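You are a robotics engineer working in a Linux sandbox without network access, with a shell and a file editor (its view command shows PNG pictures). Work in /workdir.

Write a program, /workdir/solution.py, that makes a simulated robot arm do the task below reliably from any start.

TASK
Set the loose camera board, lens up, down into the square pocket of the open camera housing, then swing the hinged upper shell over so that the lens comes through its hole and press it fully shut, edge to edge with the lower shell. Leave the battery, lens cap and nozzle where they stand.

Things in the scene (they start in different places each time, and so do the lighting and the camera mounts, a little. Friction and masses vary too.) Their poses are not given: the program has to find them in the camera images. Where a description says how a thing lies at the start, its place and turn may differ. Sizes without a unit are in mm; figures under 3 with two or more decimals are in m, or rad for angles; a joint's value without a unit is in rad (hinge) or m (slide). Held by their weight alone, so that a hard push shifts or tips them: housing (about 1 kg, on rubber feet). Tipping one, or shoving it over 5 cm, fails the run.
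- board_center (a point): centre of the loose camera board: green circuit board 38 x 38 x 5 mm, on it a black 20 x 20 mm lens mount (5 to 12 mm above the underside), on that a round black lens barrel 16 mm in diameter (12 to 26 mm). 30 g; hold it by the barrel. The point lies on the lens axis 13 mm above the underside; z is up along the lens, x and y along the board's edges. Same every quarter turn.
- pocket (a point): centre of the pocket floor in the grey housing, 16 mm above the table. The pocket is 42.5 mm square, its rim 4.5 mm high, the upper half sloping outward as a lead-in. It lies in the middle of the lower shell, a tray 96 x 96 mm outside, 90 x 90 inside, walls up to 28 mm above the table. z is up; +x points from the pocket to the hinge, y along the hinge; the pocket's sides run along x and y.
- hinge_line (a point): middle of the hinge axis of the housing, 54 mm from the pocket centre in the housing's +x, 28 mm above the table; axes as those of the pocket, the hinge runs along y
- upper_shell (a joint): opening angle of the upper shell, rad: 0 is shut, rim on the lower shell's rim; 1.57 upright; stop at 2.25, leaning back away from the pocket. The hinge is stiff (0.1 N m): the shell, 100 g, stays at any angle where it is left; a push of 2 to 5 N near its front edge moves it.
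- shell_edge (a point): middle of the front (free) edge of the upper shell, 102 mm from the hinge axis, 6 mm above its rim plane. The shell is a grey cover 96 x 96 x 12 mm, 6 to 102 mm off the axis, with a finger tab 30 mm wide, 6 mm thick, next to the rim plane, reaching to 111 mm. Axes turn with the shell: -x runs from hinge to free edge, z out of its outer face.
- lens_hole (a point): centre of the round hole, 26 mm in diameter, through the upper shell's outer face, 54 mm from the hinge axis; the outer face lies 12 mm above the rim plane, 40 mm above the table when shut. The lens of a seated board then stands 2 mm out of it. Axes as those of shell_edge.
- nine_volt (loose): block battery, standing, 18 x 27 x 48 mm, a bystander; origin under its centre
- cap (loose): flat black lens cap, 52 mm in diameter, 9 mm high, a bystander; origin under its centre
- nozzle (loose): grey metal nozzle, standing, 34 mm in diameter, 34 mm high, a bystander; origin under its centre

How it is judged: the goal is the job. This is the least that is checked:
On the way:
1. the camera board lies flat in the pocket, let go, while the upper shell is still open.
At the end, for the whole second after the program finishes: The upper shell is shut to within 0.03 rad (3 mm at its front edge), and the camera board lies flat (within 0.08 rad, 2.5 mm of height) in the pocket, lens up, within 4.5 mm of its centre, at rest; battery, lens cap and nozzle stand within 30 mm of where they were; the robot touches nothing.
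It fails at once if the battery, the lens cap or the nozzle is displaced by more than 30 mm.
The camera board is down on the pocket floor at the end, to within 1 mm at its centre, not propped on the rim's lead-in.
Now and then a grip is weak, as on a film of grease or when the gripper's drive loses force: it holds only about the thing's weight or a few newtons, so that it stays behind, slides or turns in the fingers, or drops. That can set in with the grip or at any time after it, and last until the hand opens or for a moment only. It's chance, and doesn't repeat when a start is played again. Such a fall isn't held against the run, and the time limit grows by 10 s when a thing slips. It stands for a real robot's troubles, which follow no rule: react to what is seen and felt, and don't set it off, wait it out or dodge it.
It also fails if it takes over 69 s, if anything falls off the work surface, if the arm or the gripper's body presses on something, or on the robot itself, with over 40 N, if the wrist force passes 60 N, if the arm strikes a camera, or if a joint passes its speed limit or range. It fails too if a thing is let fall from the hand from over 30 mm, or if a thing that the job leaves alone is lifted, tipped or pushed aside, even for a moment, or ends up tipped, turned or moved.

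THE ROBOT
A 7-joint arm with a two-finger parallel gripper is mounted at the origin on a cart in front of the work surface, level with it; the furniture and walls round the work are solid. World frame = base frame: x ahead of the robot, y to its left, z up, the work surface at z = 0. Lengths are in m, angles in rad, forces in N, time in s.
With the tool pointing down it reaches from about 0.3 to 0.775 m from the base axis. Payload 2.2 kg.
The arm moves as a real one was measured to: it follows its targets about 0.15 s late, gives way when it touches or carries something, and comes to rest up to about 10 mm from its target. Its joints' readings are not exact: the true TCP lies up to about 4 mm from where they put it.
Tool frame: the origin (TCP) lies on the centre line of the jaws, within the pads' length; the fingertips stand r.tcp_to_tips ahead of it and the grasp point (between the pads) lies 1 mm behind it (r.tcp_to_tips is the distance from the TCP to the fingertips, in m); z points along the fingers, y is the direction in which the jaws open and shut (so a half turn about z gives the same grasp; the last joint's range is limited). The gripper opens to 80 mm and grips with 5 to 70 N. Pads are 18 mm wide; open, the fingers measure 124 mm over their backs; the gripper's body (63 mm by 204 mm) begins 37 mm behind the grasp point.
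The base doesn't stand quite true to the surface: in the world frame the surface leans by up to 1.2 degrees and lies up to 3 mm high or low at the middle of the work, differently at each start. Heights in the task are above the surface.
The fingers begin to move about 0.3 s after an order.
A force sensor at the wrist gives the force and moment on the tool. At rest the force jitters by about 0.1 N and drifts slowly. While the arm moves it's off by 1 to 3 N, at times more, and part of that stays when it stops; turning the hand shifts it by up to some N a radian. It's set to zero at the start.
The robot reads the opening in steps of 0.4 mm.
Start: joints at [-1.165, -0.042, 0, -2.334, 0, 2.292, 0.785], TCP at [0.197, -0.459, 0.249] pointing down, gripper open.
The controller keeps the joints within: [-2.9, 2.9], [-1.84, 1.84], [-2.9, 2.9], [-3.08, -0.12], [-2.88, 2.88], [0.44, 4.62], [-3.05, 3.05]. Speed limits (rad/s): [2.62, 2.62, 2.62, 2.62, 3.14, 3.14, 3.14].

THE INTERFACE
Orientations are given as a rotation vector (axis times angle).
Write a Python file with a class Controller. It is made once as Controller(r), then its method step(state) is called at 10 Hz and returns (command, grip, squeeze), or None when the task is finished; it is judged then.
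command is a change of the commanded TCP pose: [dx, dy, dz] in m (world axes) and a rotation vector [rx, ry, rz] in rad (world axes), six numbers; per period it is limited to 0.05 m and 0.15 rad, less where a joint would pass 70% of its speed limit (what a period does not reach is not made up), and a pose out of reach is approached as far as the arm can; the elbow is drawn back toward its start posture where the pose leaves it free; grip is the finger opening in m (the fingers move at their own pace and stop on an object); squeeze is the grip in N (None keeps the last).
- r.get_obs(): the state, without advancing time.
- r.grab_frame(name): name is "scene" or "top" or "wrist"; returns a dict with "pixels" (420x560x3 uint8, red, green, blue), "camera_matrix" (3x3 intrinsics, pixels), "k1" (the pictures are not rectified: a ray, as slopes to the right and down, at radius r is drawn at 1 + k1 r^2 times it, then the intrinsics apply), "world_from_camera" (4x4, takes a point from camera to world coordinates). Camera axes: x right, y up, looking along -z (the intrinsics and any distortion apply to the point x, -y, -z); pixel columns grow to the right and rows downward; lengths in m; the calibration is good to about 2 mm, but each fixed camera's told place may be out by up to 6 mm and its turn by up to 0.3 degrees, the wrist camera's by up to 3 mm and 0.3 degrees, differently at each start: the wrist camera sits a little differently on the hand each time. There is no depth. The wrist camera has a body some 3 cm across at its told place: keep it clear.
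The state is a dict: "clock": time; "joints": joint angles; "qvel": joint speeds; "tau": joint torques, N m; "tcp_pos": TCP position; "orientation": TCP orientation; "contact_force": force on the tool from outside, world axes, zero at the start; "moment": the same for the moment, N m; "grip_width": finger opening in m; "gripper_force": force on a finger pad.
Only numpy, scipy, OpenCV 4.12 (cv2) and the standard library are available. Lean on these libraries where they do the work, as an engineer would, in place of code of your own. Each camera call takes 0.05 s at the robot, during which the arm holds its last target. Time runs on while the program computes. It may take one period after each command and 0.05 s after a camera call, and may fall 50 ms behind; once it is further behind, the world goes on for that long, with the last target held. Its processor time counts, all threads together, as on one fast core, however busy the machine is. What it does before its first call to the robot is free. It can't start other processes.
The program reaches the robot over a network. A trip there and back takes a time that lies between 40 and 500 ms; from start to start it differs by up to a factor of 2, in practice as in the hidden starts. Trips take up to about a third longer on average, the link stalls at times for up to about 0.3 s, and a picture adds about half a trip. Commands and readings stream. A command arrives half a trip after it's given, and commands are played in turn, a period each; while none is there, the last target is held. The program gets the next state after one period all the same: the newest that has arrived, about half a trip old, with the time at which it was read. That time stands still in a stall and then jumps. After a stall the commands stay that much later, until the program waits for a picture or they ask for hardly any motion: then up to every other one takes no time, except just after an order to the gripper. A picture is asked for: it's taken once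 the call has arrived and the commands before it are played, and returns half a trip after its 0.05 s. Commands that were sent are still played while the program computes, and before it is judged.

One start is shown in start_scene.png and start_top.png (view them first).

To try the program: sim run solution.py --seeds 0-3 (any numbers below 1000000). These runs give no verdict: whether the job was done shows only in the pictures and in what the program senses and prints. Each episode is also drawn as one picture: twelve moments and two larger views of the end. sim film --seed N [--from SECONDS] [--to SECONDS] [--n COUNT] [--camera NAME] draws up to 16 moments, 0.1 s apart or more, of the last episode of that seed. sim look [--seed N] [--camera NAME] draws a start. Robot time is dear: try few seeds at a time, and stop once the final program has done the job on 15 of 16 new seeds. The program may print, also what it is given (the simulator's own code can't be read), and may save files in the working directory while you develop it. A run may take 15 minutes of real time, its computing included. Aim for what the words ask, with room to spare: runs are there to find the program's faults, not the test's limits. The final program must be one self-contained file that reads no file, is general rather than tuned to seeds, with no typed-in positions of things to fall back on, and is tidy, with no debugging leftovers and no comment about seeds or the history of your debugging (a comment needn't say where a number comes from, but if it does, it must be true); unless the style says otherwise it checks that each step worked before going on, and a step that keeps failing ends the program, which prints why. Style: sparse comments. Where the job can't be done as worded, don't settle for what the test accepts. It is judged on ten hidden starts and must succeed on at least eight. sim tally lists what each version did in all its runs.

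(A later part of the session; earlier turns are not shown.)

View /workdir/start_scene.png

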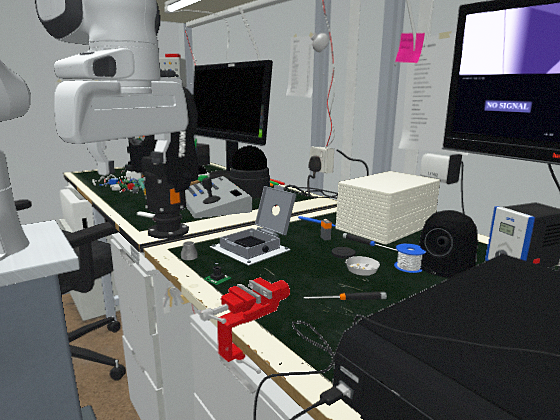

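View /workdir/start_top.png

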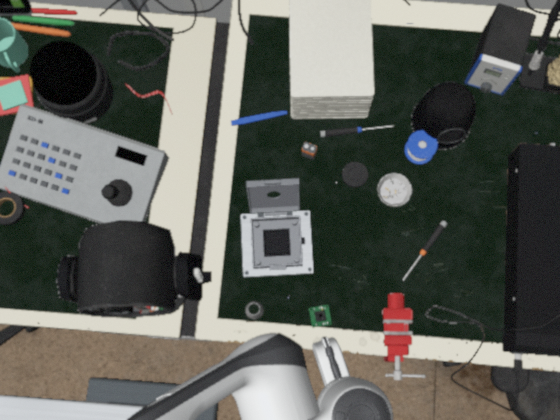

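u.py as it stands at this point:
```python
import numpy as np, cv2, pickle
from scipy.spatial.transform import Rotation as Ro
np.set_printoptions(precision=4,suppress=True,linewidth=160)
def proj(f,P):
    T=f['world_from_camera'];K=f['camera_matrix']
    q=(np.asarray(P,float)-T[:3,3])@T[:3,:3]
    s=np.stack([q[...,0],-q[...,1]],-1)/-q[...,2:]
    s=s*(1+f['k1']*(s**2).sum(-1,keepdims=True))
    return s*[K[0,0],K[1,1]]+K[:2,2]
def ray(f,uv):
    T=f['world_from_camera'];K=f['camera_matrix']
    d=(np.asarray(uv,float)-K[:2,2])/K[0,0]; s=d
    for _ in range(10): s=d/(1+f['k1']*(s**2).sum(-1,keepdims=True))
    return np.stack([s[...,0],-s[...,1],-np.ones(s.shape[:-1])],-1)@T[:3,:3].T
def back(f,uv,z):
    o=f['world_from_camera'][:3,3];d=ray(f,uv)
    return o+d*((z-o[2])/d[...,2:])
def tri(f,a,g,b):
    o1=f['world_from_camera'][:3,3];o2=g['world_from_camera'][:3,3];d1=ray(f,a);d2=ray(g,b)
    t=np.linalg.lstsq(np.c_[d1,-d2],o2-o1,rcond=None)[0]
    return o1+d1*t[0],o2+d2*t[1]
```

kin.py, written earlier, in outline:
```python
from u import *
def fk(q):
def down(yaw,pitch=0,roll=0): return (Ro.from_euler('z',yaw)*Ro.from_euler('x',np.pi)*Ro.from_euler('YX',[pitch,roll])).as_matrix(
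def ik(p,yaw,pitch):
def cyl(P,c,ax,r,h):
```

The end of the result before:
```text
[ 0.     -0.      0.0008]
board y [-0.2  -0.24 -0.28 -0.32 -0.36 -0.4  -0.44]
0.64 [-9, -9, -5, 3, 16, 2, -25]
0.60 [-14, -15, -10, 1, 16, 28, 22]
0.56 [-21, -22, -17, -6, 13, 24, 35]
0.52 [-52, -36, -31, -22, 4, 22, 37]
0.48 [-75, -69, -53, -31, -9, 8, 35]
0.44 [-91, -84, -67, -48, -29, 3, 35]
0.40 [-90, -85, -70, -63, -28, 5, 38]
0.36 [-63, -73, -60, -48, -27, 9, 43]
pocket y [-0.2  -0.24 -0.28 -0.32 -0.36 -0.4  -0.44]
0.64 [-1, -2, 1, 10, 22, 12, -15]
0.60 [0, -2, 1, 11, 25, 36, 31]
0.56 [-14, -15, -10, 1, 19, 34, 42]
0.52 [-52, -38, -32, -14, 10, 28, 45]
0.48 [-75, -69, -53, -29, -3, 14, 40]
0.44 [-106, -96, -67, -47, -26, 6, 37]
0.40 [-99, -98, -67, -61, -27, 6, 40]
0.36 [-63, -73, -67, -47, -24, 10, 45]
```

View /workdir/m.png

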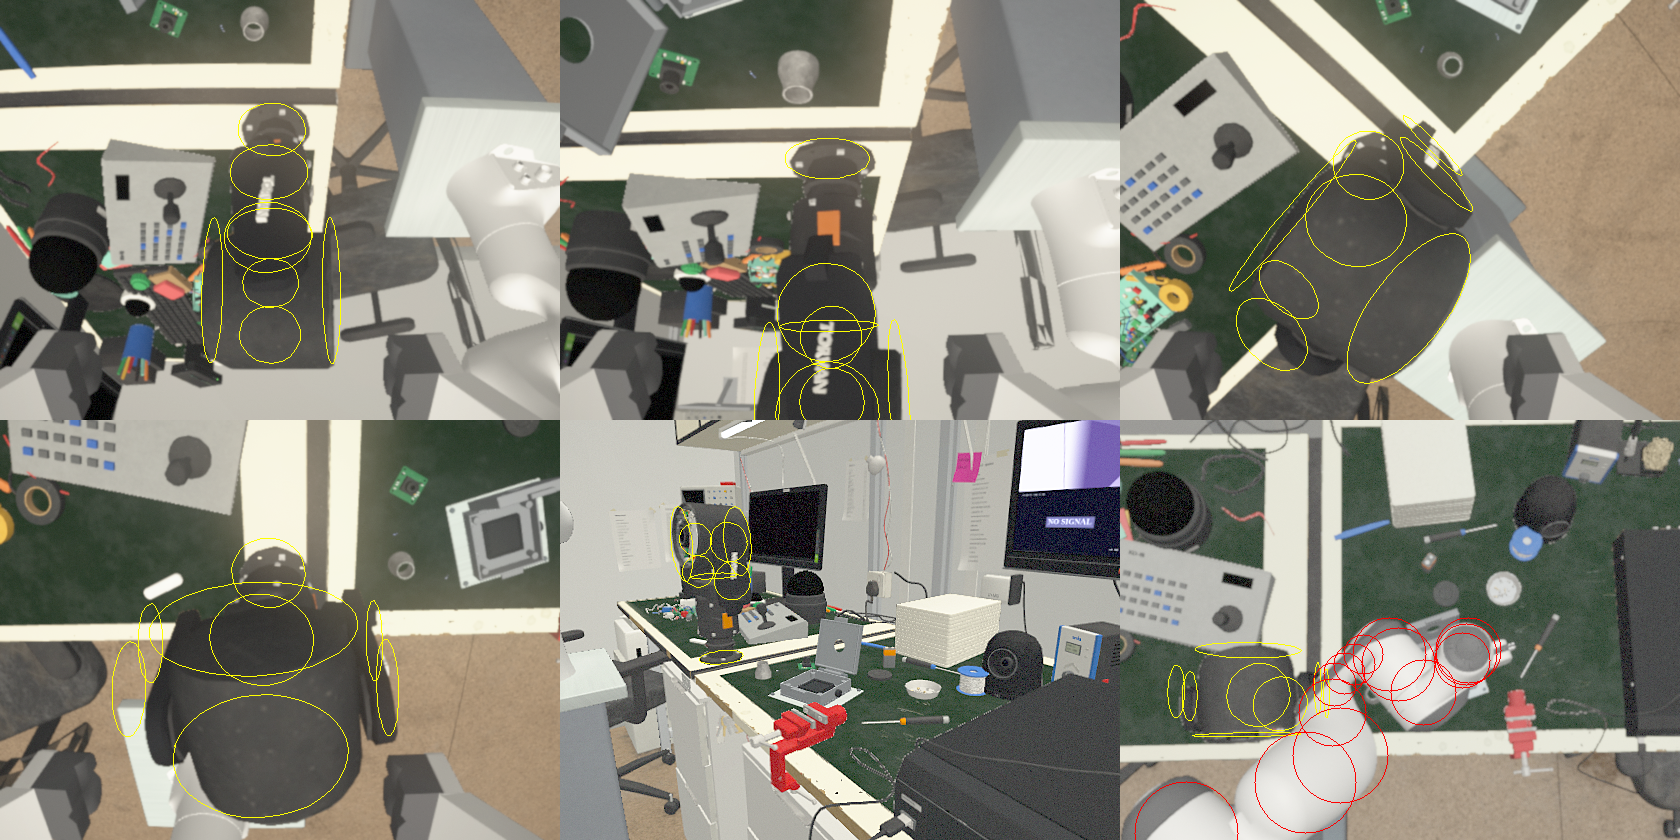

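```bash
cd /workdir; cat > reg.py <<'E'
# approximate calibration for 'sim look' pictures by registering them to a calibrated frame
from u import *
from scipy.optimize import least_squares
t=pickle.load(open('d/p0_0.pkl','rb'))['top']
sf=cv2.SIFT_create(contrastThreshold=.02);g=lambda m:cv2.cvtColor(m,cv2.COLOR_RGB2GRAY)
k0,d0=sf.detectAndCompute(g(t['pixels']),None);O=[]
for i in range(60):
    m=cv2.imread(f'looks/top_{i}.png')[...,::-1].copy();k,d=sf.detectAndCompute(g(m),None)
    M=[a for a,b in cv2.BFMatcher().knnMatch(d0,d,2) if a.distance<.75*b.distance]
    A=np.array([k0[a.queryIdx].pt for a in M]);B=np.array([k[a.trainIdx].pt for a in M])
    ok=cv2.findHomography(A,B,cv2.RANSAC,3)[1].ravel()>0;P=back(t,A[ok],.025)
    def mk(x):
        T=t['world_from_camera'].copy();T[:3,:3]=Ro.from_rotvec(x[:3]).as_matrix()@T[:3,:3];T[:3,3]+=x[3:];return dict(t,world_from_camera=T,pixels=m)
    O.append(mk(least_squares(lambda x:np.r_[(proj(mk(x),P)-B[ok]).ravel(),x[3:5]*300],np.zeros(6)).x))
pickle.dump(O,open('d/tops.pkl','wb'))
E
python3 reg.py; cat > a2.py <<'E'
from kin import *
import time
def ortho(f,z,res=.002):
    g=np.mgrid[.22:.8:res,-.65:-.05:res];P=np.stack([g[0],g[1],0*g[0]+z],-1)
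    return cv2.remap(f['pixels'],proj(f,P).astype('f4'),None,cv2.INTER_LINEAR).astype('f4'),P
def housing(f):
    o,P=ortho(f,.016);o=o.mean(2);g=np.mgrid[-44:45,-44:45]*2.;best=(-1,)
    for a in np.radians(np.arange(-45,46,5)):
        x=abs(g[0]*np.cos(a)+g[1]*np.sin(a));y=abs(g[1]*np.cos(a)-g[0]*np.sin(a));m=np.maximum(x,y)
        T=np.select([m<25,m<48,(x<62)&(y<69)],[.2,.55,1],.3).astype('f4')
        _,s,_,(c,r)=cv2.minMaxLoc(cv2.matchTemplate(o,T,cv2.TM_CCOEFF_NORMED));best=max(best,(s,*P[r+44,c+44,:2],a))
    return best
def board(f):
    o,P=ortho(f,.005);o=np.clip(o[...,1]-np.maximum(o[...,0],o[...,2]),12,50);g=np.mgrid[-16:17,-16:17]*2.;best=(-1,)
    for a in np.radians(np.arange(0,90,7.5)):
        m=np.maximum(abs(g[0]*np.cos(a)+g[1]*np.sin(a)),abs(g[1]*np.cos(a)-g[0]*np.sin(a)))
        T=((m>10)&(m<19)).astype('f4');T=T/T.sum()-(1-T)/(1-T).sum()
        _,s,_,(c,r)=cv2.minMaxLoc(cv2.matchTemplate(o,T,cv2.TM_CCORR));best=max(best,(s,*P[r+16,c+16,:2],a))
    return best
O=[]
for i,f in enumerate(pickle.load(open('d/tops.pkl','rb'))):
    h,b=np.array(housing(f)),np.array(board(f));O.append((h,b))
    print(i,h.round(3),b.round(3),Ro.from_euler('z',-h[3]).apply([*(b-h)[1:3],0])[:2].round(3),int(1e3*clr(ik(np.r_[h[1:3],.038],0,0))),int(1e3*clr(ik(np.r_[b[1:3],.022],0,0))))
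pickle.dump(O,open('d/starts.pkl','wb'))
E
python3 a2.py
(cat pbase.py; cat <<'E'
    def main(s):
        s.snap('top','scene','wrist'); s.grip=.036
        yield from s.move([.36,-.44,.12],[-.8,0,0]); s.snap('wrist')
        yield from s.move([.36,-.44,.05],[-.8,0,0]); s.snap('wrist')
        s.grip=0
        yield from s.move([.36,-.44,.43],[-.8,0,0]); s.snap('wrist')
        yield from s.move([.375,-.105,.40],[0,0,0]); s.snap('wrist','scene')
        f0=s.st['contact_force']
        while s.p[2]>.335 and np.linalg.norm(s.st['contact_force']-f0)<4:
            s.p=s.p-[0,0,.002]; yield
        print('touch',s.st['tcp_pos'],s.st['contact_force']-f0); s.snap('wrist','scene')
        yield from s.move([.375,-.105,.42],[0,0,0],wait=0)
NAME='p2'
E
) > probe2.py; sim run probe2.py --seeds 4
```

```text
0 [ 0.647  0.564 -0.24  -0.349] [16.109  0.434 -0.294  0.262] [-0.104 -0.095] -14 -60
1 [ 0.832  0.44  -0.43   0.349] [16.896  0.506 -0.294  1.047] [0.109 0.105] 30 -37
2 [ 0.574  0.55  -0.24  -0.349] [15.779  0.408 -0.318  0.785] [-0.107 -0.122] -16 -64
3 [ 0.631  0.38  -0.374  0.   ] [14.462  0.61  -0.354  0.785] [0.23 0.02] -14 13
4 [ 0.541  0.576 -0.23  -0.349] [14.698  0.362 -0.434  0.916] [-0.131 -0.265] -9 38
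5 [ 0.622  0.382 -0.36  -0.175] [12.663  0.574 -0.234  0.654] [0.167 0.157] -25 -12
6 [ 0.565  0.56  -0.238 -0.087] [13.36   0.532 -0.416  0.524] [-0.012 -0.18 ] -15 27
7 [ 0.523  0.392 -0.31  -0.175] [12.868  0.566 -0.214  0.524] [0.155 0.125] -61 -20
8 [ 0.638  0.484 -0.3    0.175] [13.189  0.386 -0.46   0.654] [-0.124 -0.141] -42 56
9 [ 0.558  0.39  -0.44   0.175] [13.675  0.646 -0.312  0.916] [0.274 0.082] 41 3
10 [ 0.633  0.578 -0.244 -0.262] [14.627  0.56  -0.44   1.047] [ 0.033 -0.194] -8 35
11 [ 0.544  0.544 -0.232 -0.349] [15.348  0.428 -0.448  0.   ] [-0.035 -0.243] -21 42
12 [ 0.822  0.474 -0.35  -0.262] [12.316  0.552 -0.21   1.047] [0.039 0.155] -11 -24
13 [ 0.833  0.436 -0.354 -0.175] [10.886  0.576 -0.216  0.916] [0.114 0.16 ] -31 -13
14 [ 0.832  0.442 -0.454  0.262] [14.741  0.46  -0.318  0.785] [0.053 0.127] 48 -41
15 [ 0.431  0.566 -0.218 -0.349] [12.64   0.562 -0.38   0.131] [ 0.052 -0.154] -12 22
16 [ 0.789  0.43  -0.406 -0.087] [14.597  0.476 -0.26   0.524] [0.033 0.149] 11 -60
17 [ 0.653  0.572 -0.246 -0.087] [11.392  0.534 -0.36   1.309] [-0.028 -0.117] -11 7
18 [ 0.653  0.394 -0.452 -0.262] [14.29   0.646 -0.262  0.916] [0.194 0.249] 50 -5
19 [ 0.839  0.426 -0.338 -0.349] [ 8.817  0.568 -0.306  0.916] [0.122 0.079] -43 -7
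20 [ 0.868  0.468 -0.4    0.   ] [15.642  0.466 -0.26   0.654] [-0.002  0.14 ] 10 -69
21 [ 0.456  0.572 -0.226 -0.349] [13.533  0.516 -0.386  0.654] [ 0.002 -0.17 ] -11 15
22 [ 0.806  0.53  -0.356  0.087] [12.532  0.628 -0.228  1.047] [0.109 0.119] 8 -13
23 [ 0.549  0.566 -0.224 -0.262] [15.299  0.532 -0.474  0.393] [ 0.032 -0.25 ] -13 51
24 [ 0.588  0.38  -0.426  0.   ] [14.528  0.452 -0.242  0.654] [0.072 0.184] 30 -83
25 [ 0.681  0.546 -0.25  -0.087] [12.649  0.438 -0.44   1.178] [-0.091 -0.199] -18 35
26 [ 0.639  0.558 -0.242  0.175] [14.446  0.398 -0.4    1.047] [-0.185 -0.128] -15 5
27 [ 0.802  0.43  -0.322 -0.087] [13.442  0.594 -0.33   0.262] [0.164 0.006] -53 5
28 [ 0.48   0.572 -0.216 -0.349] [15.586  0.45  -0.536  0.524] [-0.005 -0.342] -10 97
29 [ 0.558  0.54  -0.23  -0.175] [15.96   0.456 -0.514  0.   ] [-0.033 -0.294] -26 83
30 [ 0.532  0.548 -0.234  0.087] [13.798  0.572 -0.432  0.262] [ 0.007 -0.199] -18 33
31 [ 0.74   0.436 -0.418  0.   ] [12.928  0.466 -0.26   0.262] [0.03  0.158] 21 -69
32 [ 0.786  0.448 -0.456 -0.087] [14.254  0.466 -0.33   0.916] [0.007 0.127] 50 -30
33 [ 0.676  0.402 -0.426 -0.175] [14.429  0.664 -0.25   0.   ] [0.227 0.219] 29 -5
34 [ 0.608  0.548 -0.296  0.087] [11.573  0.396 -0.366  0.654] [-0.158 -0.056] -10 -22
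35 [ 0.817  0.426 -0.364  0.349] [ 9.667  0.64  -0.29   0.262] [ 0.226 -0.004] -25 -3
36 [ 0.549  0.546 -0.236 -0.087] [13.118  0.446 -0.414  0.654] [-0.084 -0.186] -19 14
37 [ 0.713  0.408 -0.36   0.175] [15.252  0.632 -0.342  1.309] [ 0.224 -0.021] -28 9
38 [ 0.61   0.558 -0.242  0.087] [13.965  0.476 -0.402  0.654] [-0.096 -0.152] -15 8
39 [ 0.672  0.388 -0.366 -0.175] [13.624  0.558 -0.264  1.047] [0.15 0.13] -22 -20
40 [ 0.64   0.402 -0.384 -0.349] [11.548  0.542 -0.238  0.524] [0.082 0.185] -8 -28
41 [ 0.559  0.576 -0.22   0.262] [15.56   0.384 -0.334  0.785] [-0.215 -0.06 ] -9 -52
42 [ 0.535  0.568 -0.234  0.175] [13.286  0.474 -0.352  0.393] [-0.113 -0.1  ] -13 -14
43 [ 0.748  0.564 -0.25   0.262] [13.707  0.358 -0.378  0.393] [-0.232 -0.07 ] -14 -9
44 [ 0.822  0.492 -0.324  0.349] [13.914  0.378 -0.372  1.44 ] [-0.124 -0.006] -23 -16
45 [ 0.592  0.56  -0.23   0.262] [15.901  0.338 -0.37   1.047] [-0.251 -0.078] -14 -15
46 [ 0.731  0.574 -0.248  0.087] [14.618  0.39  -0.414  0.131] [-0.198 -0.149] -10 17
47 [ 0.501  0.568 -0.22  -0.262] [15.104  0.374 -0.376  0.131] [-0.147 -0.201] -12 -12
48 [ 0.521  0.554 -0.226  0.175] [13.711  0.444 -0.444  1.309] [-0.146 -0.196] -15 38
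49 [ 0.544  0.552 -0.226  0.087] [13.644  0.536 -0.432  0.   ] [-0.034 -0.204] -17 33
50 [ 0.581  0.57  -0.218  0.349] [15.295  0.422 -0.464  0.131] [-0.223 -0.181] -11 54
51 [ 0.71   0.422 -0.428 -0.175] [13.188  0.544 -0.336  1.178] [0.104 0.112] 29 -2
52 [ 0.636  0.388 -0.386 -0.349] [15.528  0.576 -0.302  0.916] [0.148 0.143] -5 -3
53 [ 0.846  0.466 -0.464  0.262] [14.868  0.534 -0.32   0.654] [0.103 0.121] 55 -14
54 [ 0.671  0.404 -0.436  0.087] [10.734  0.658 -0.284  1.309] [0.266 0.129] 36 2
55 [ 0.665  0.4   -0.398 -0.175] [12.288  0.574 -0.216  0.654] [0.14  0.209] 4 -14
56 [ 0.785  0.568 -0.25   0.175] [15.64   0.474 -0.388  0.916] [-0.117 -0.12 ] -12 0
57 [ 0.547  0.566 -0.232 -0.087] [15.35   0.464 -0.438  0.   ] [-0.084 -0.214] -13 34
58 [ 0.534  0.362 -0.358 -0.175] [ 9.834  0.554 -0.214  1.047] [0.164 0.175] -26 -25
59 [ 0.764  0.466 -0.336 -0.087] [ 8.977  0.602 -0.28   1.047] [0.131 0.068] -24 -10
seed 4: ran (15.48 s)
  peaks (forces smoothed over 0.04 s; joint_speed as a share of its limit): {'wrist_N': 6.33, 'joint_speed': 0.18}
  printed:
    2.8 [ 0.36 -0.44  0.12] err [-2.5761  4.6828  1.6958] [ 0.0154  0.0023 -0.0181] [-0.9821  0.3622  0.0964 -2.1641 -0.0444  2.511   0.7478] [ 0.2109  0.0221 -0.0841]
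    4.4 [ 0.36 -0.44  0.05] err [-1.6227  3.4716  0.7168] [ 0.014   0.0034 -0.0159] [-0.9424  0.5233  0.0545 -2.1394 -0.0444  2.6486  0.7454] [ 0.166  -0.1158 -0.2624]
    7.9 [ 0.36 -0.44  0.43] err [-0.5215 -2.7757 -2.585 ] [-0.0248  0.0055 -0.0131] [-0.9183  0.0125  0.0363 -1.7973 -0.0213  1.8253  0.7217] [ 0.1706 -0.0278 -0.1418]
    11.1 [ 0.375 -0.105  0.4  ] err [-0.1054 -0.9403 -0.8013] [ 0.0075  0.027  -0.0121] [-0.449  -0.5203  0.1461 -2.3875  0.0739  1.843   0.4537] [ 1.4782 -0.5175 -0.0593]
    touch [ 0.3723 -0.1044  0.3739] [-1.8608  0.8105  4.9455]
    14.1 [ 0.375 -0.105  0.42 ] err [  2.9386  -0.9957 -34.1211] [ 0.0096 -0.0061  0.0073] [-0.3555 -0.5216  0.0663 -2.4338  0.0467  1.9158  0.4644] [ 2.8613  0.8157 -1.4227]
seed 4 drawn, picture: /workdir/pics/film_3_4.png
1 run
```

```bash
cd /workdir; cat >> pbase.py <<'E'
    def touch(s,p,a,d,dist):
        yield from s.move(p,a,wait=4)
        f0=s.st['contact_force'];m0=s.st['moment'];d=np.array(d,float)
        for i in range(int(dist/.0025)):
            if np.linalg.norm(s.st['contact_force']-f0)>4: break
            s.p=s.p+d*.0025; yield
        print('TOUCH',s.st['tcp_pos'],d,s.st['contact_force']-f0,s.st['moment']-m0)
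        yield from s.move(p,a,wait=0)
E
(cat pbase.py; cat <<'E'
    def main(s):
        s.grip=0;A=[-1.571,0,0];B=[0,0,0]
        yield from s.move([.375,-.40,.40],A,wait=0)
        yield from s.touch([.375,-.15,.39],A,[0,0,-1],.05)
        yield from s.touch([.375,-.185,.39],A,[0,0,-1],.07)
        yield from s.move([.375,-.26,.39],A,wait=0)
        yield from s.touch([.375,-.26,.345],A,[0,1,0],.11)
        yield from s.touch([.375,-.29,.26],A,[0,1,0],.07)
        yield from s.move([.43,-.29,.39],A,wait=0)
        yield from s.touch([.43,-.16,.39],A,[0,0,-1],.06)
        yield from s.move([.49,-.105,.40],B,wait=0)
        yield from s.touch([.49,-.105,.345],B,[-1,0,0],.07)
        yield from s.touch([.49,-.17,.335],B,[-1,0,0],.07)
        yield from s.move([.49,-.105,.41],B,wait=0)
        yield from s.move([.265,-.105,.41],B,wait=0)
        yield from s.touch([.265,-.105,.345],B,[1,0,0],.07)
NAME='p3'
E
) > probe3.py; sim run probe3.py --seeds 14 | grep -v err; python3 -c "
from u import *
L,F=pickle.load(open('d/p2.pkl','rb'))
I=[cv2.resize(F[i]['wrist']['pixels'][...,::-1],None,fx=1.5,fy=1.5) for i in (1,2,3)]+[cv2.resize((255*(F[5]['scene']['pixels'][40:250,20:300,::-1]/255)**.6).astype('u1'),None,fx=3,fy=3)]
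cv2.imwrite('m1.png',np.vstack([np.hstack(I[i*2:i*2+2]) for i in range(2)]))"
```

View /workdir/m1.png

```text
seed 14: ran (41.78 s)
  peaks (forces smoothed over 0.04 s; joint_speed as a share of its limit): {'wrist_N': 13.38, 'joint_speed': 0.32}
  printed:
    TOUCH [ 0.3712 -0.1483  0.3614] [ 0.  0. -1.] [-1.3861  0.6322  5.7563] [0.188  0.5109 0.0183]
    TOUCH [ 0.3718 -0.1829  0.3373] [ 0.  0. -1.] [-0.8478  0.214   4.9193] [0.0745 0.2463 0.0153]
    TOUCH [ 0.3763 -0.1747  0.3433] [0. 1. 0.] [-0.3052 -4.9672  0.4038] [-0.9699 -0.0447  0.0279]
    TOUCH [ 0.3745 -0.2331  0.2571] [0. 1. 0.] [ 0.0807 -5.193  -1.5549] [-0.9468 -0.0269  0.2223]
    TOUCH [ 0.4255 -0.1603  0.3483] [ 0.  0. -1.] [-1.7886  0.1166  4.4131] [ 0.1063  0.326  -0.0032]
    TOUCH [ 0.4422 -0.1027  0.3428] [-1.  0.  0.] [ 4.3931  0.5571 -1.853 ] [ 0.0088 -1.0078  0.041 ]
    TOUCH [ 0.4394 -0.1701  0.3338] [-1.  0.  0.] [ 3.6427 -1.5     0.9537] [-0.2263 -0.8235 -0.0655]
    TOUCH [ 0.2955 -0.1063  0.344 ] [1. 0. 0.] [-5.4131  1.7239  1.0505] [0.2493 1.0771 0.0561]
seed 14 drawn, picture: /workdir/pics/film_4_14.png
1 run
```

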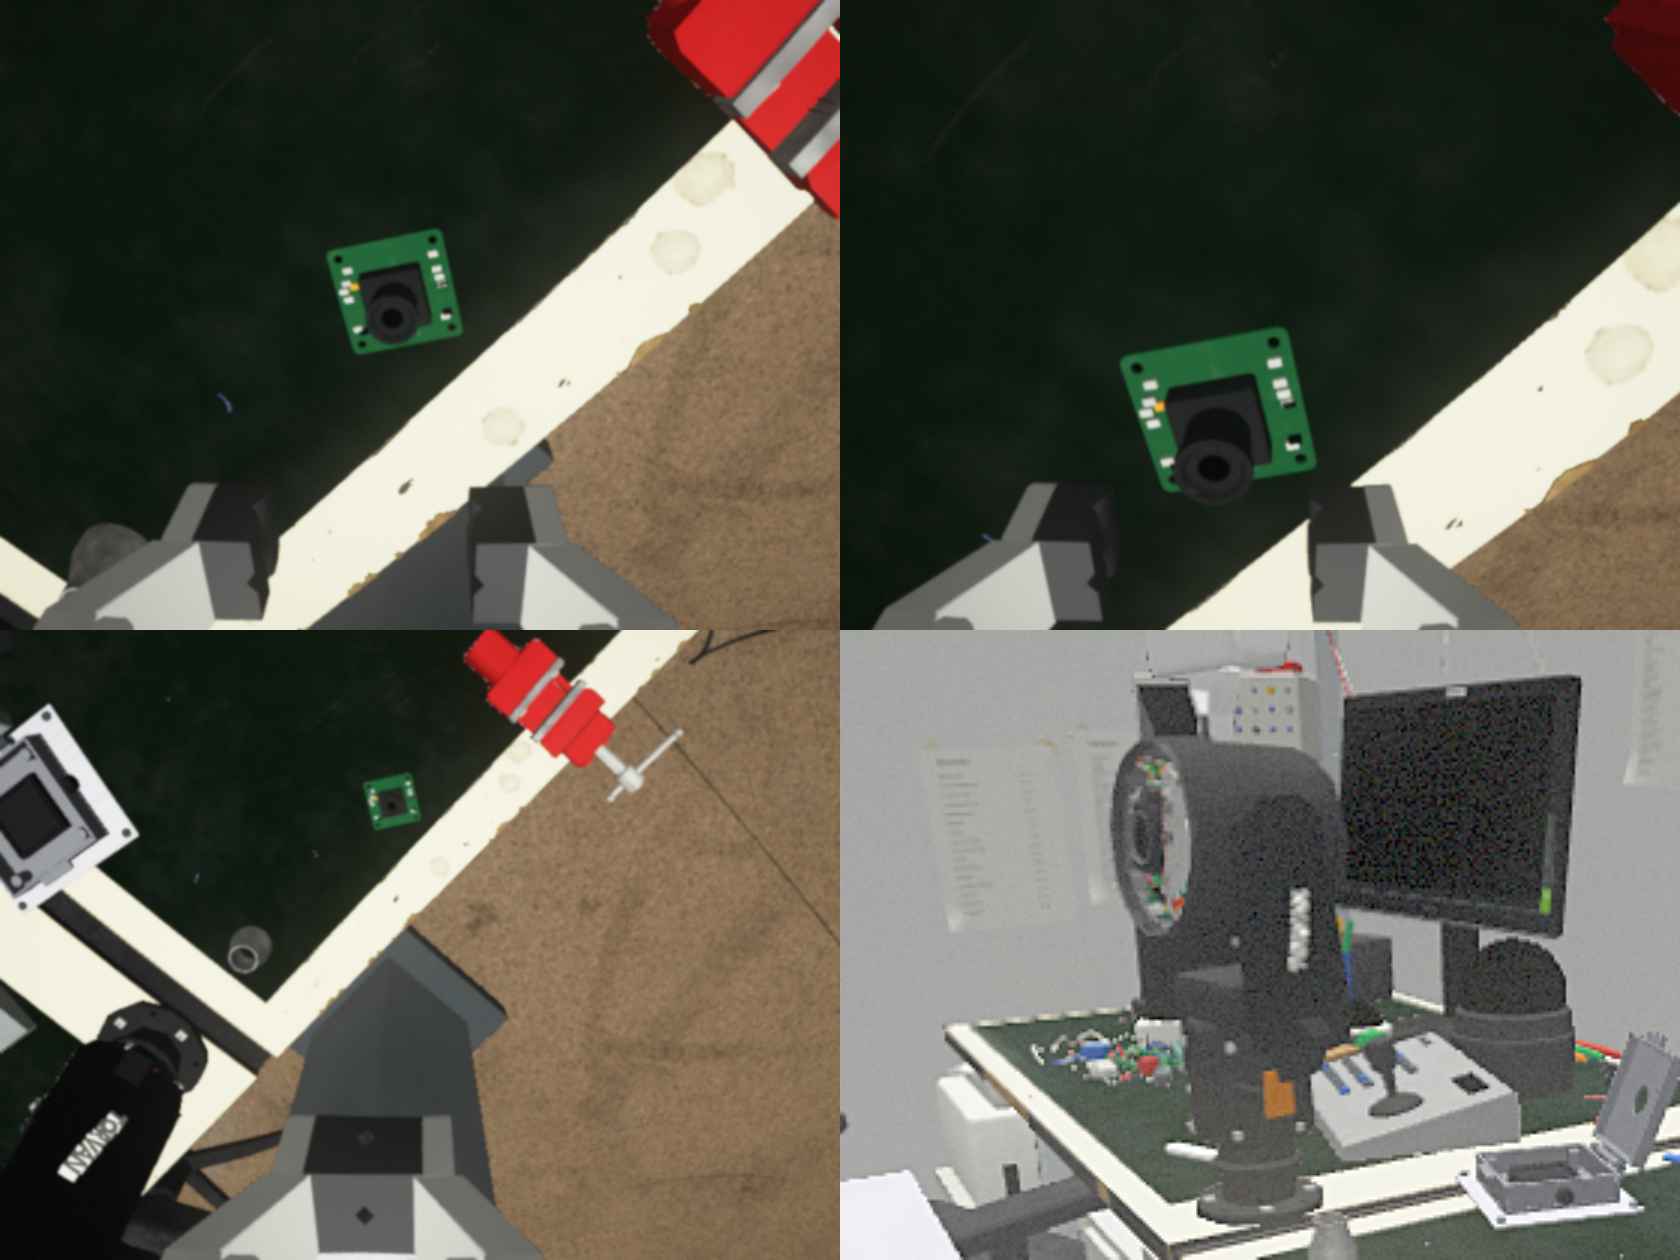

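```bash
cd /workdir; cat > a3.py <<'E'
from u import *
from scipy.optimize import least_squares
from scipy.ndimage import map_coordinates
for n in ('p1','p2','p3'):
    L,F=pickle.load(open(f'd/{n}.pkl','rb'));m=np.array([l[0]['tcp_pos'] for l in L]);c=np.array([l[1] for l in L])
    print(n,[round(1e3*np.abs(m[k:]-c[:len(c)-k]).mean(),1) for k in range(1,9)])
    if F:
        st=F[0]['st'];R=Ro.from_rotvec(st['orientation']).as_matrix();T=F[0]['wrist']['world_from_camera'];print(R.T@(T[:3,3]-st['tcp_pos']),(R.T@T[:3,:3])[:,2],F[0]['wrist']['camera_matrix'].ravel(),F[0]['top']['camera_matrix'].ravel())
L,F=pickle.load(open('d/p1.pkl','rb'));V=[F[i]['wrist'] for i in (6,7,8,9)]
C=np.array([[i,j,k] for i in(0,1) for j in(0,1) for k in(0,1)])
def boxes(d): return [((-d[0],-d[0],d[1]),(d[0],d[0],d[7]),1),((-48,-48,d[2]),(48,48,28),1),((-d[3],-d[4],d[5]-.01),(d[6],d[4],d[5]),-1)]
def W(x,v,b):
    lo,hi,_=boxes(x[:8])[b];P=np.where(C,hi,lo)*1e-3;p=x[8:14]+x[14+6*v:20+6*v]
    return Ro.from_rotvec(p[3:]).apply(P)+p[:3]
x=np.r_[25,12,4,62,69,4,62,20.5,.44,-.43,0,0,0,.33,np.zeros(24)]
for rng in (18,12,8,5,4,3,3):
    M=[];I=[]
    for v,f in enumerate(V):
        g=f['pixels'].mean(2);im=cv2.resize(f['pixels'][...,::-1],None,fx=1.5,fy=1.5)
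        for b in range(3):
            P=W(x,v,b);uv=proj(f,P);h=cv2.convexHull(uv.astype('f4'),returnPoints=False).ravel()
            for i,j in zip(h,np.roll(h,1)):
                if C[i,2]!=C[j,2] and (C[i,:2]==C[j,:2]).all(): continue
                t=np.linspace(.1,.9,16)[:,None];u=proj(f,P[i]*(1-t)+P[j]*t);e=uv[j]-uv[i];n=np.array([e[1],-e[0]])/np.hypot(*e);n*=np.sign(n@(uv[i]-uv.mean(0)))
                s=np.arange(-rng,rng,.1);q=u[:,None]+s[:,None]*n;pr=map_coordinates(g,[q[...,1],q[...,0]],order=3,mode='nearest');d=np.gradient(pr,axis=1)*10*boxes(x)[b][2]
                k=d.argmax(1);ok=d.max(1)>12;M.append((v,b,i,j,t[ok],n,(u@n+s[k])[ok]))
                for p in u[ok]: cv2.circle(im,tuple((p*1.5+.75).astype(int)),1,(0,0,255),-1)
        I.append(im)
    def res(x):
        Q={(v,b):W(x,v,b) for v in range(4) for b in range(3)}
        return np.concatenate([proj(V[v],Q[v,b][i]*(1-t)+Q[v,b][j]*t)@n-o for v,b,i,j,t,n,o in M]+[x[14:]*np.tile([1000]*3+[300]*3,4)])
    r=least_squares(res,x,loss='cauchy',f_scale=rng/8,x_scale='jac',max_nfev=20);x=r.x
print(x[:14],x[14:].reshape(4,6),np.median(abs(r.fun)))
cv2.imwrite('m1.png',np.vstack([np.hstack(I[i*2:i*2+2]) for i in range(2)]))
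T=pickle.load(open('d/tops.pkl','rb'));I=[]
for i in (2,5,13,19,25,27,37,58):
    g=np.mgrid[.76:.28:-.001,-.16:-.56:-.001];I.append(cv2.remap(T[i]['pixels'][...,::-1],proj(T[i],np.stack([g[0],g[1],0*g[0]+.03],-1)).astype('f4'),None,cv2.INTER_CUBIC))
cv2.imwrite('m.png',np.vstack([np.hstack(I[:4]),np.hstack(I[4:])]))
E
python3 a3.py
```

View /workdir/m1.png

View /workdir/m.png

```text
p1 [np.float64(6.8), np.float64(4.9), np.float64(3.1), np.float64(2.4), np.float64(4.3), np.float64(6.2), np.float64(8.2), np.float64(10.2)]
[ 0.0795  0.0094 -0.0836] [ 0.3671 -0.0004 -0.9302] [429.0497   0.     280.6605   0.     429.0497 199.3029   0.       0.       1.    ] [714.294    0.     294.3989   0.     714.294  213.6301   0.       0.       1.    ]
p2 [np.float64(10.7), np.float64(7.5), np.float64(4.4), np.float64(2.9), np.float64(6.1), np.float64(9.5), np.float64(12.8), np.float64(16.2)]
[ 0.0795  0.0094 -0.0836] [ 0.3672 -0.0004 -0.9302] [429.0497   0.     280.6605   0.     429.0497 199.3029   0.       0.       1.    ] [714.294    0.     294.3989   0.     714.294  213.6301   0.       0.       1.    ]
p3 [np.float64(9.0), np.float64(6.8), np.float64(4.7), np.float64(2.7), np.float64(3.4), np.float64(5.3), np.float64(7.5), np.float64(9.6)]
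[25.6405  6.888   4.0944 62.2526 68.2549  3.131  62.6088 18.6423  0.4395 -0.4335  0.0026 -0.0053  0.0092  0.3171] [[-0.0013  0.0037 -0.0001  0.0162  0.0005 -0.0005]
 [ 0.0001 -0.0001 -0.0002 -0.     -0.0002  0.0006]
 [ 0.      0.      0.     -0.0005  0.0003  0.    ]
 [-0.      0.      0.0002  0.0004 -0.0005 -0.0001]] 0.18429871242314277
```

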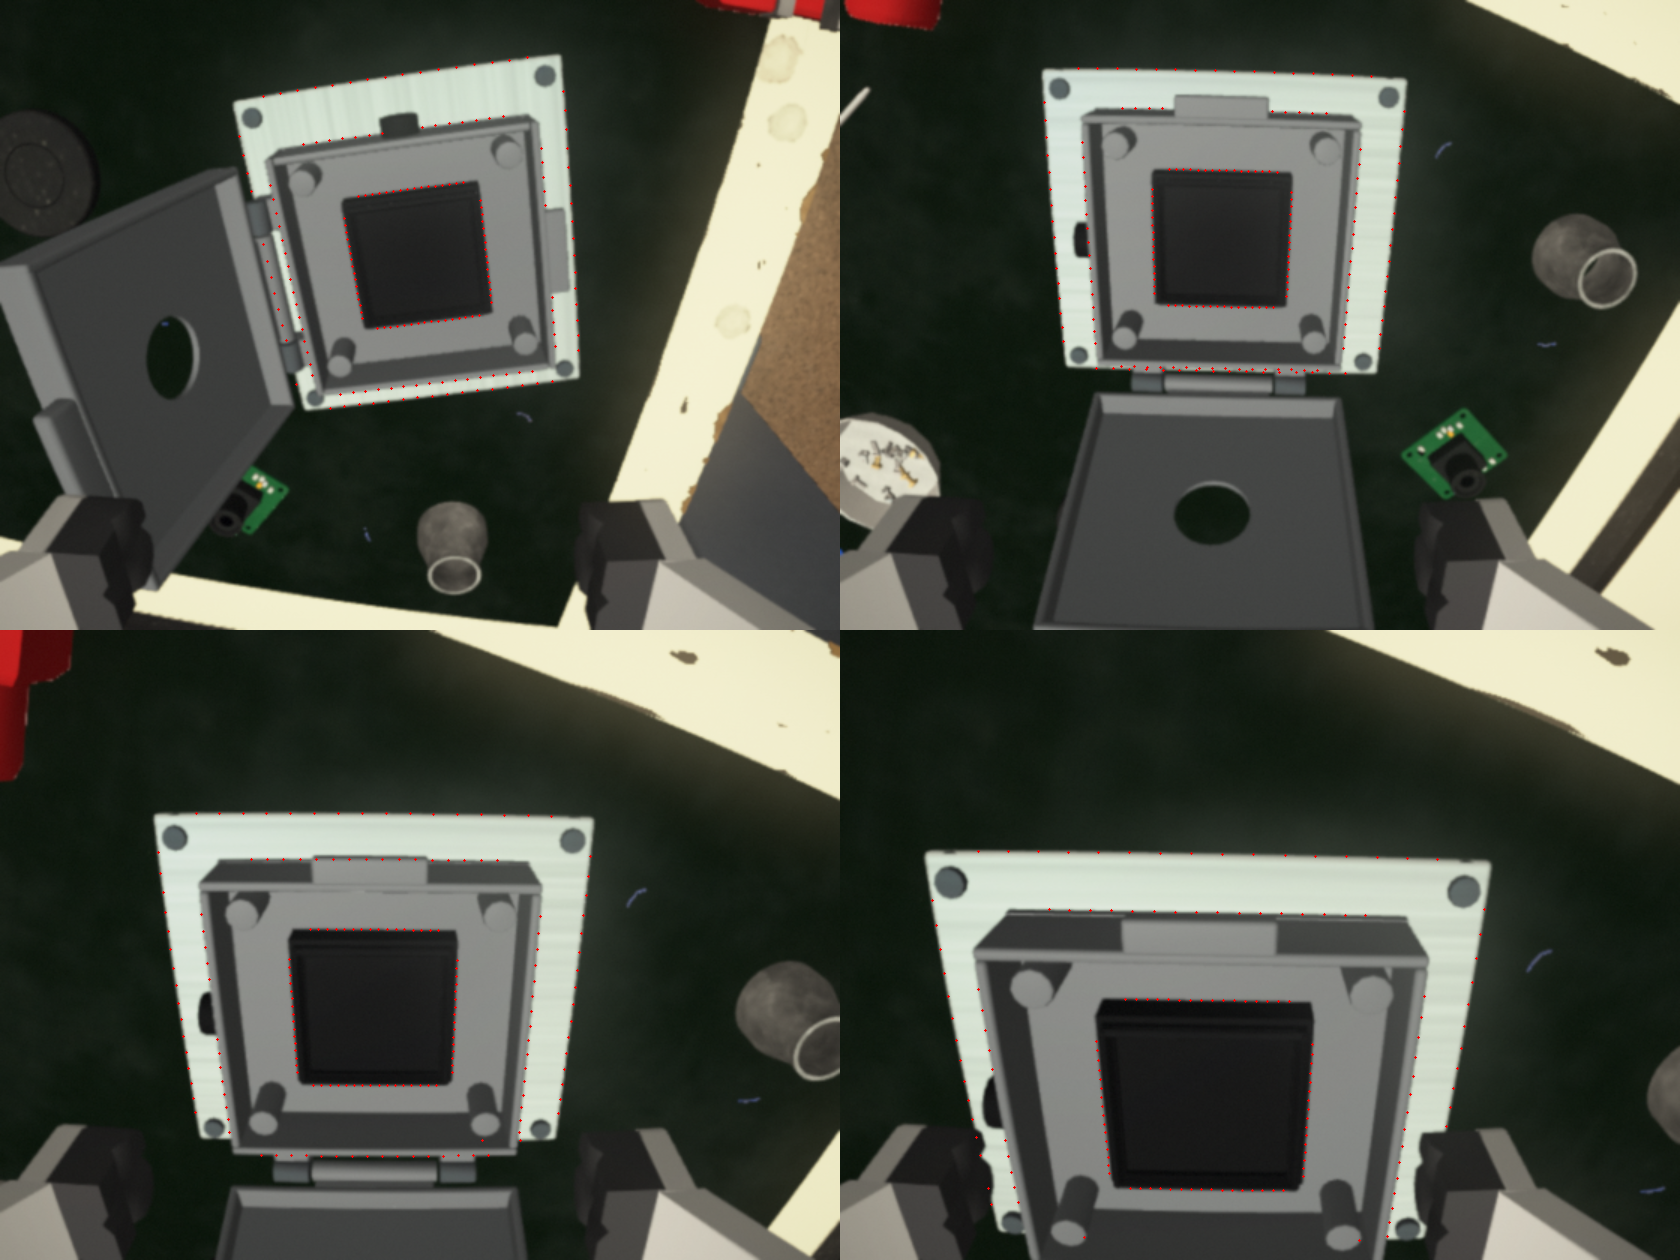

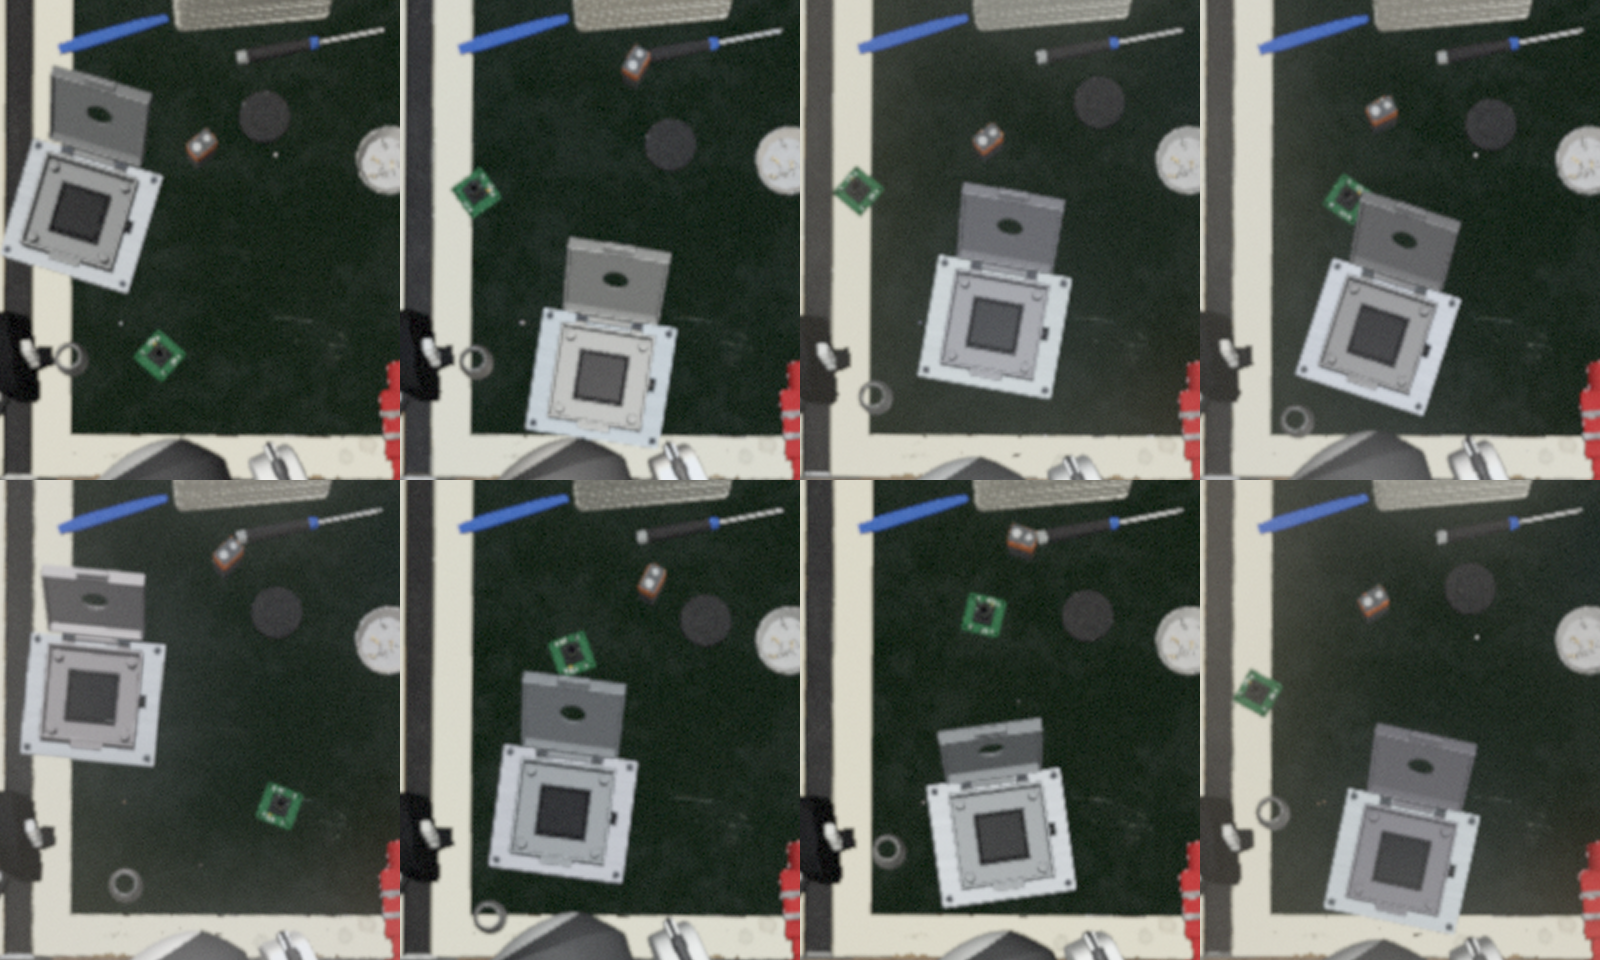

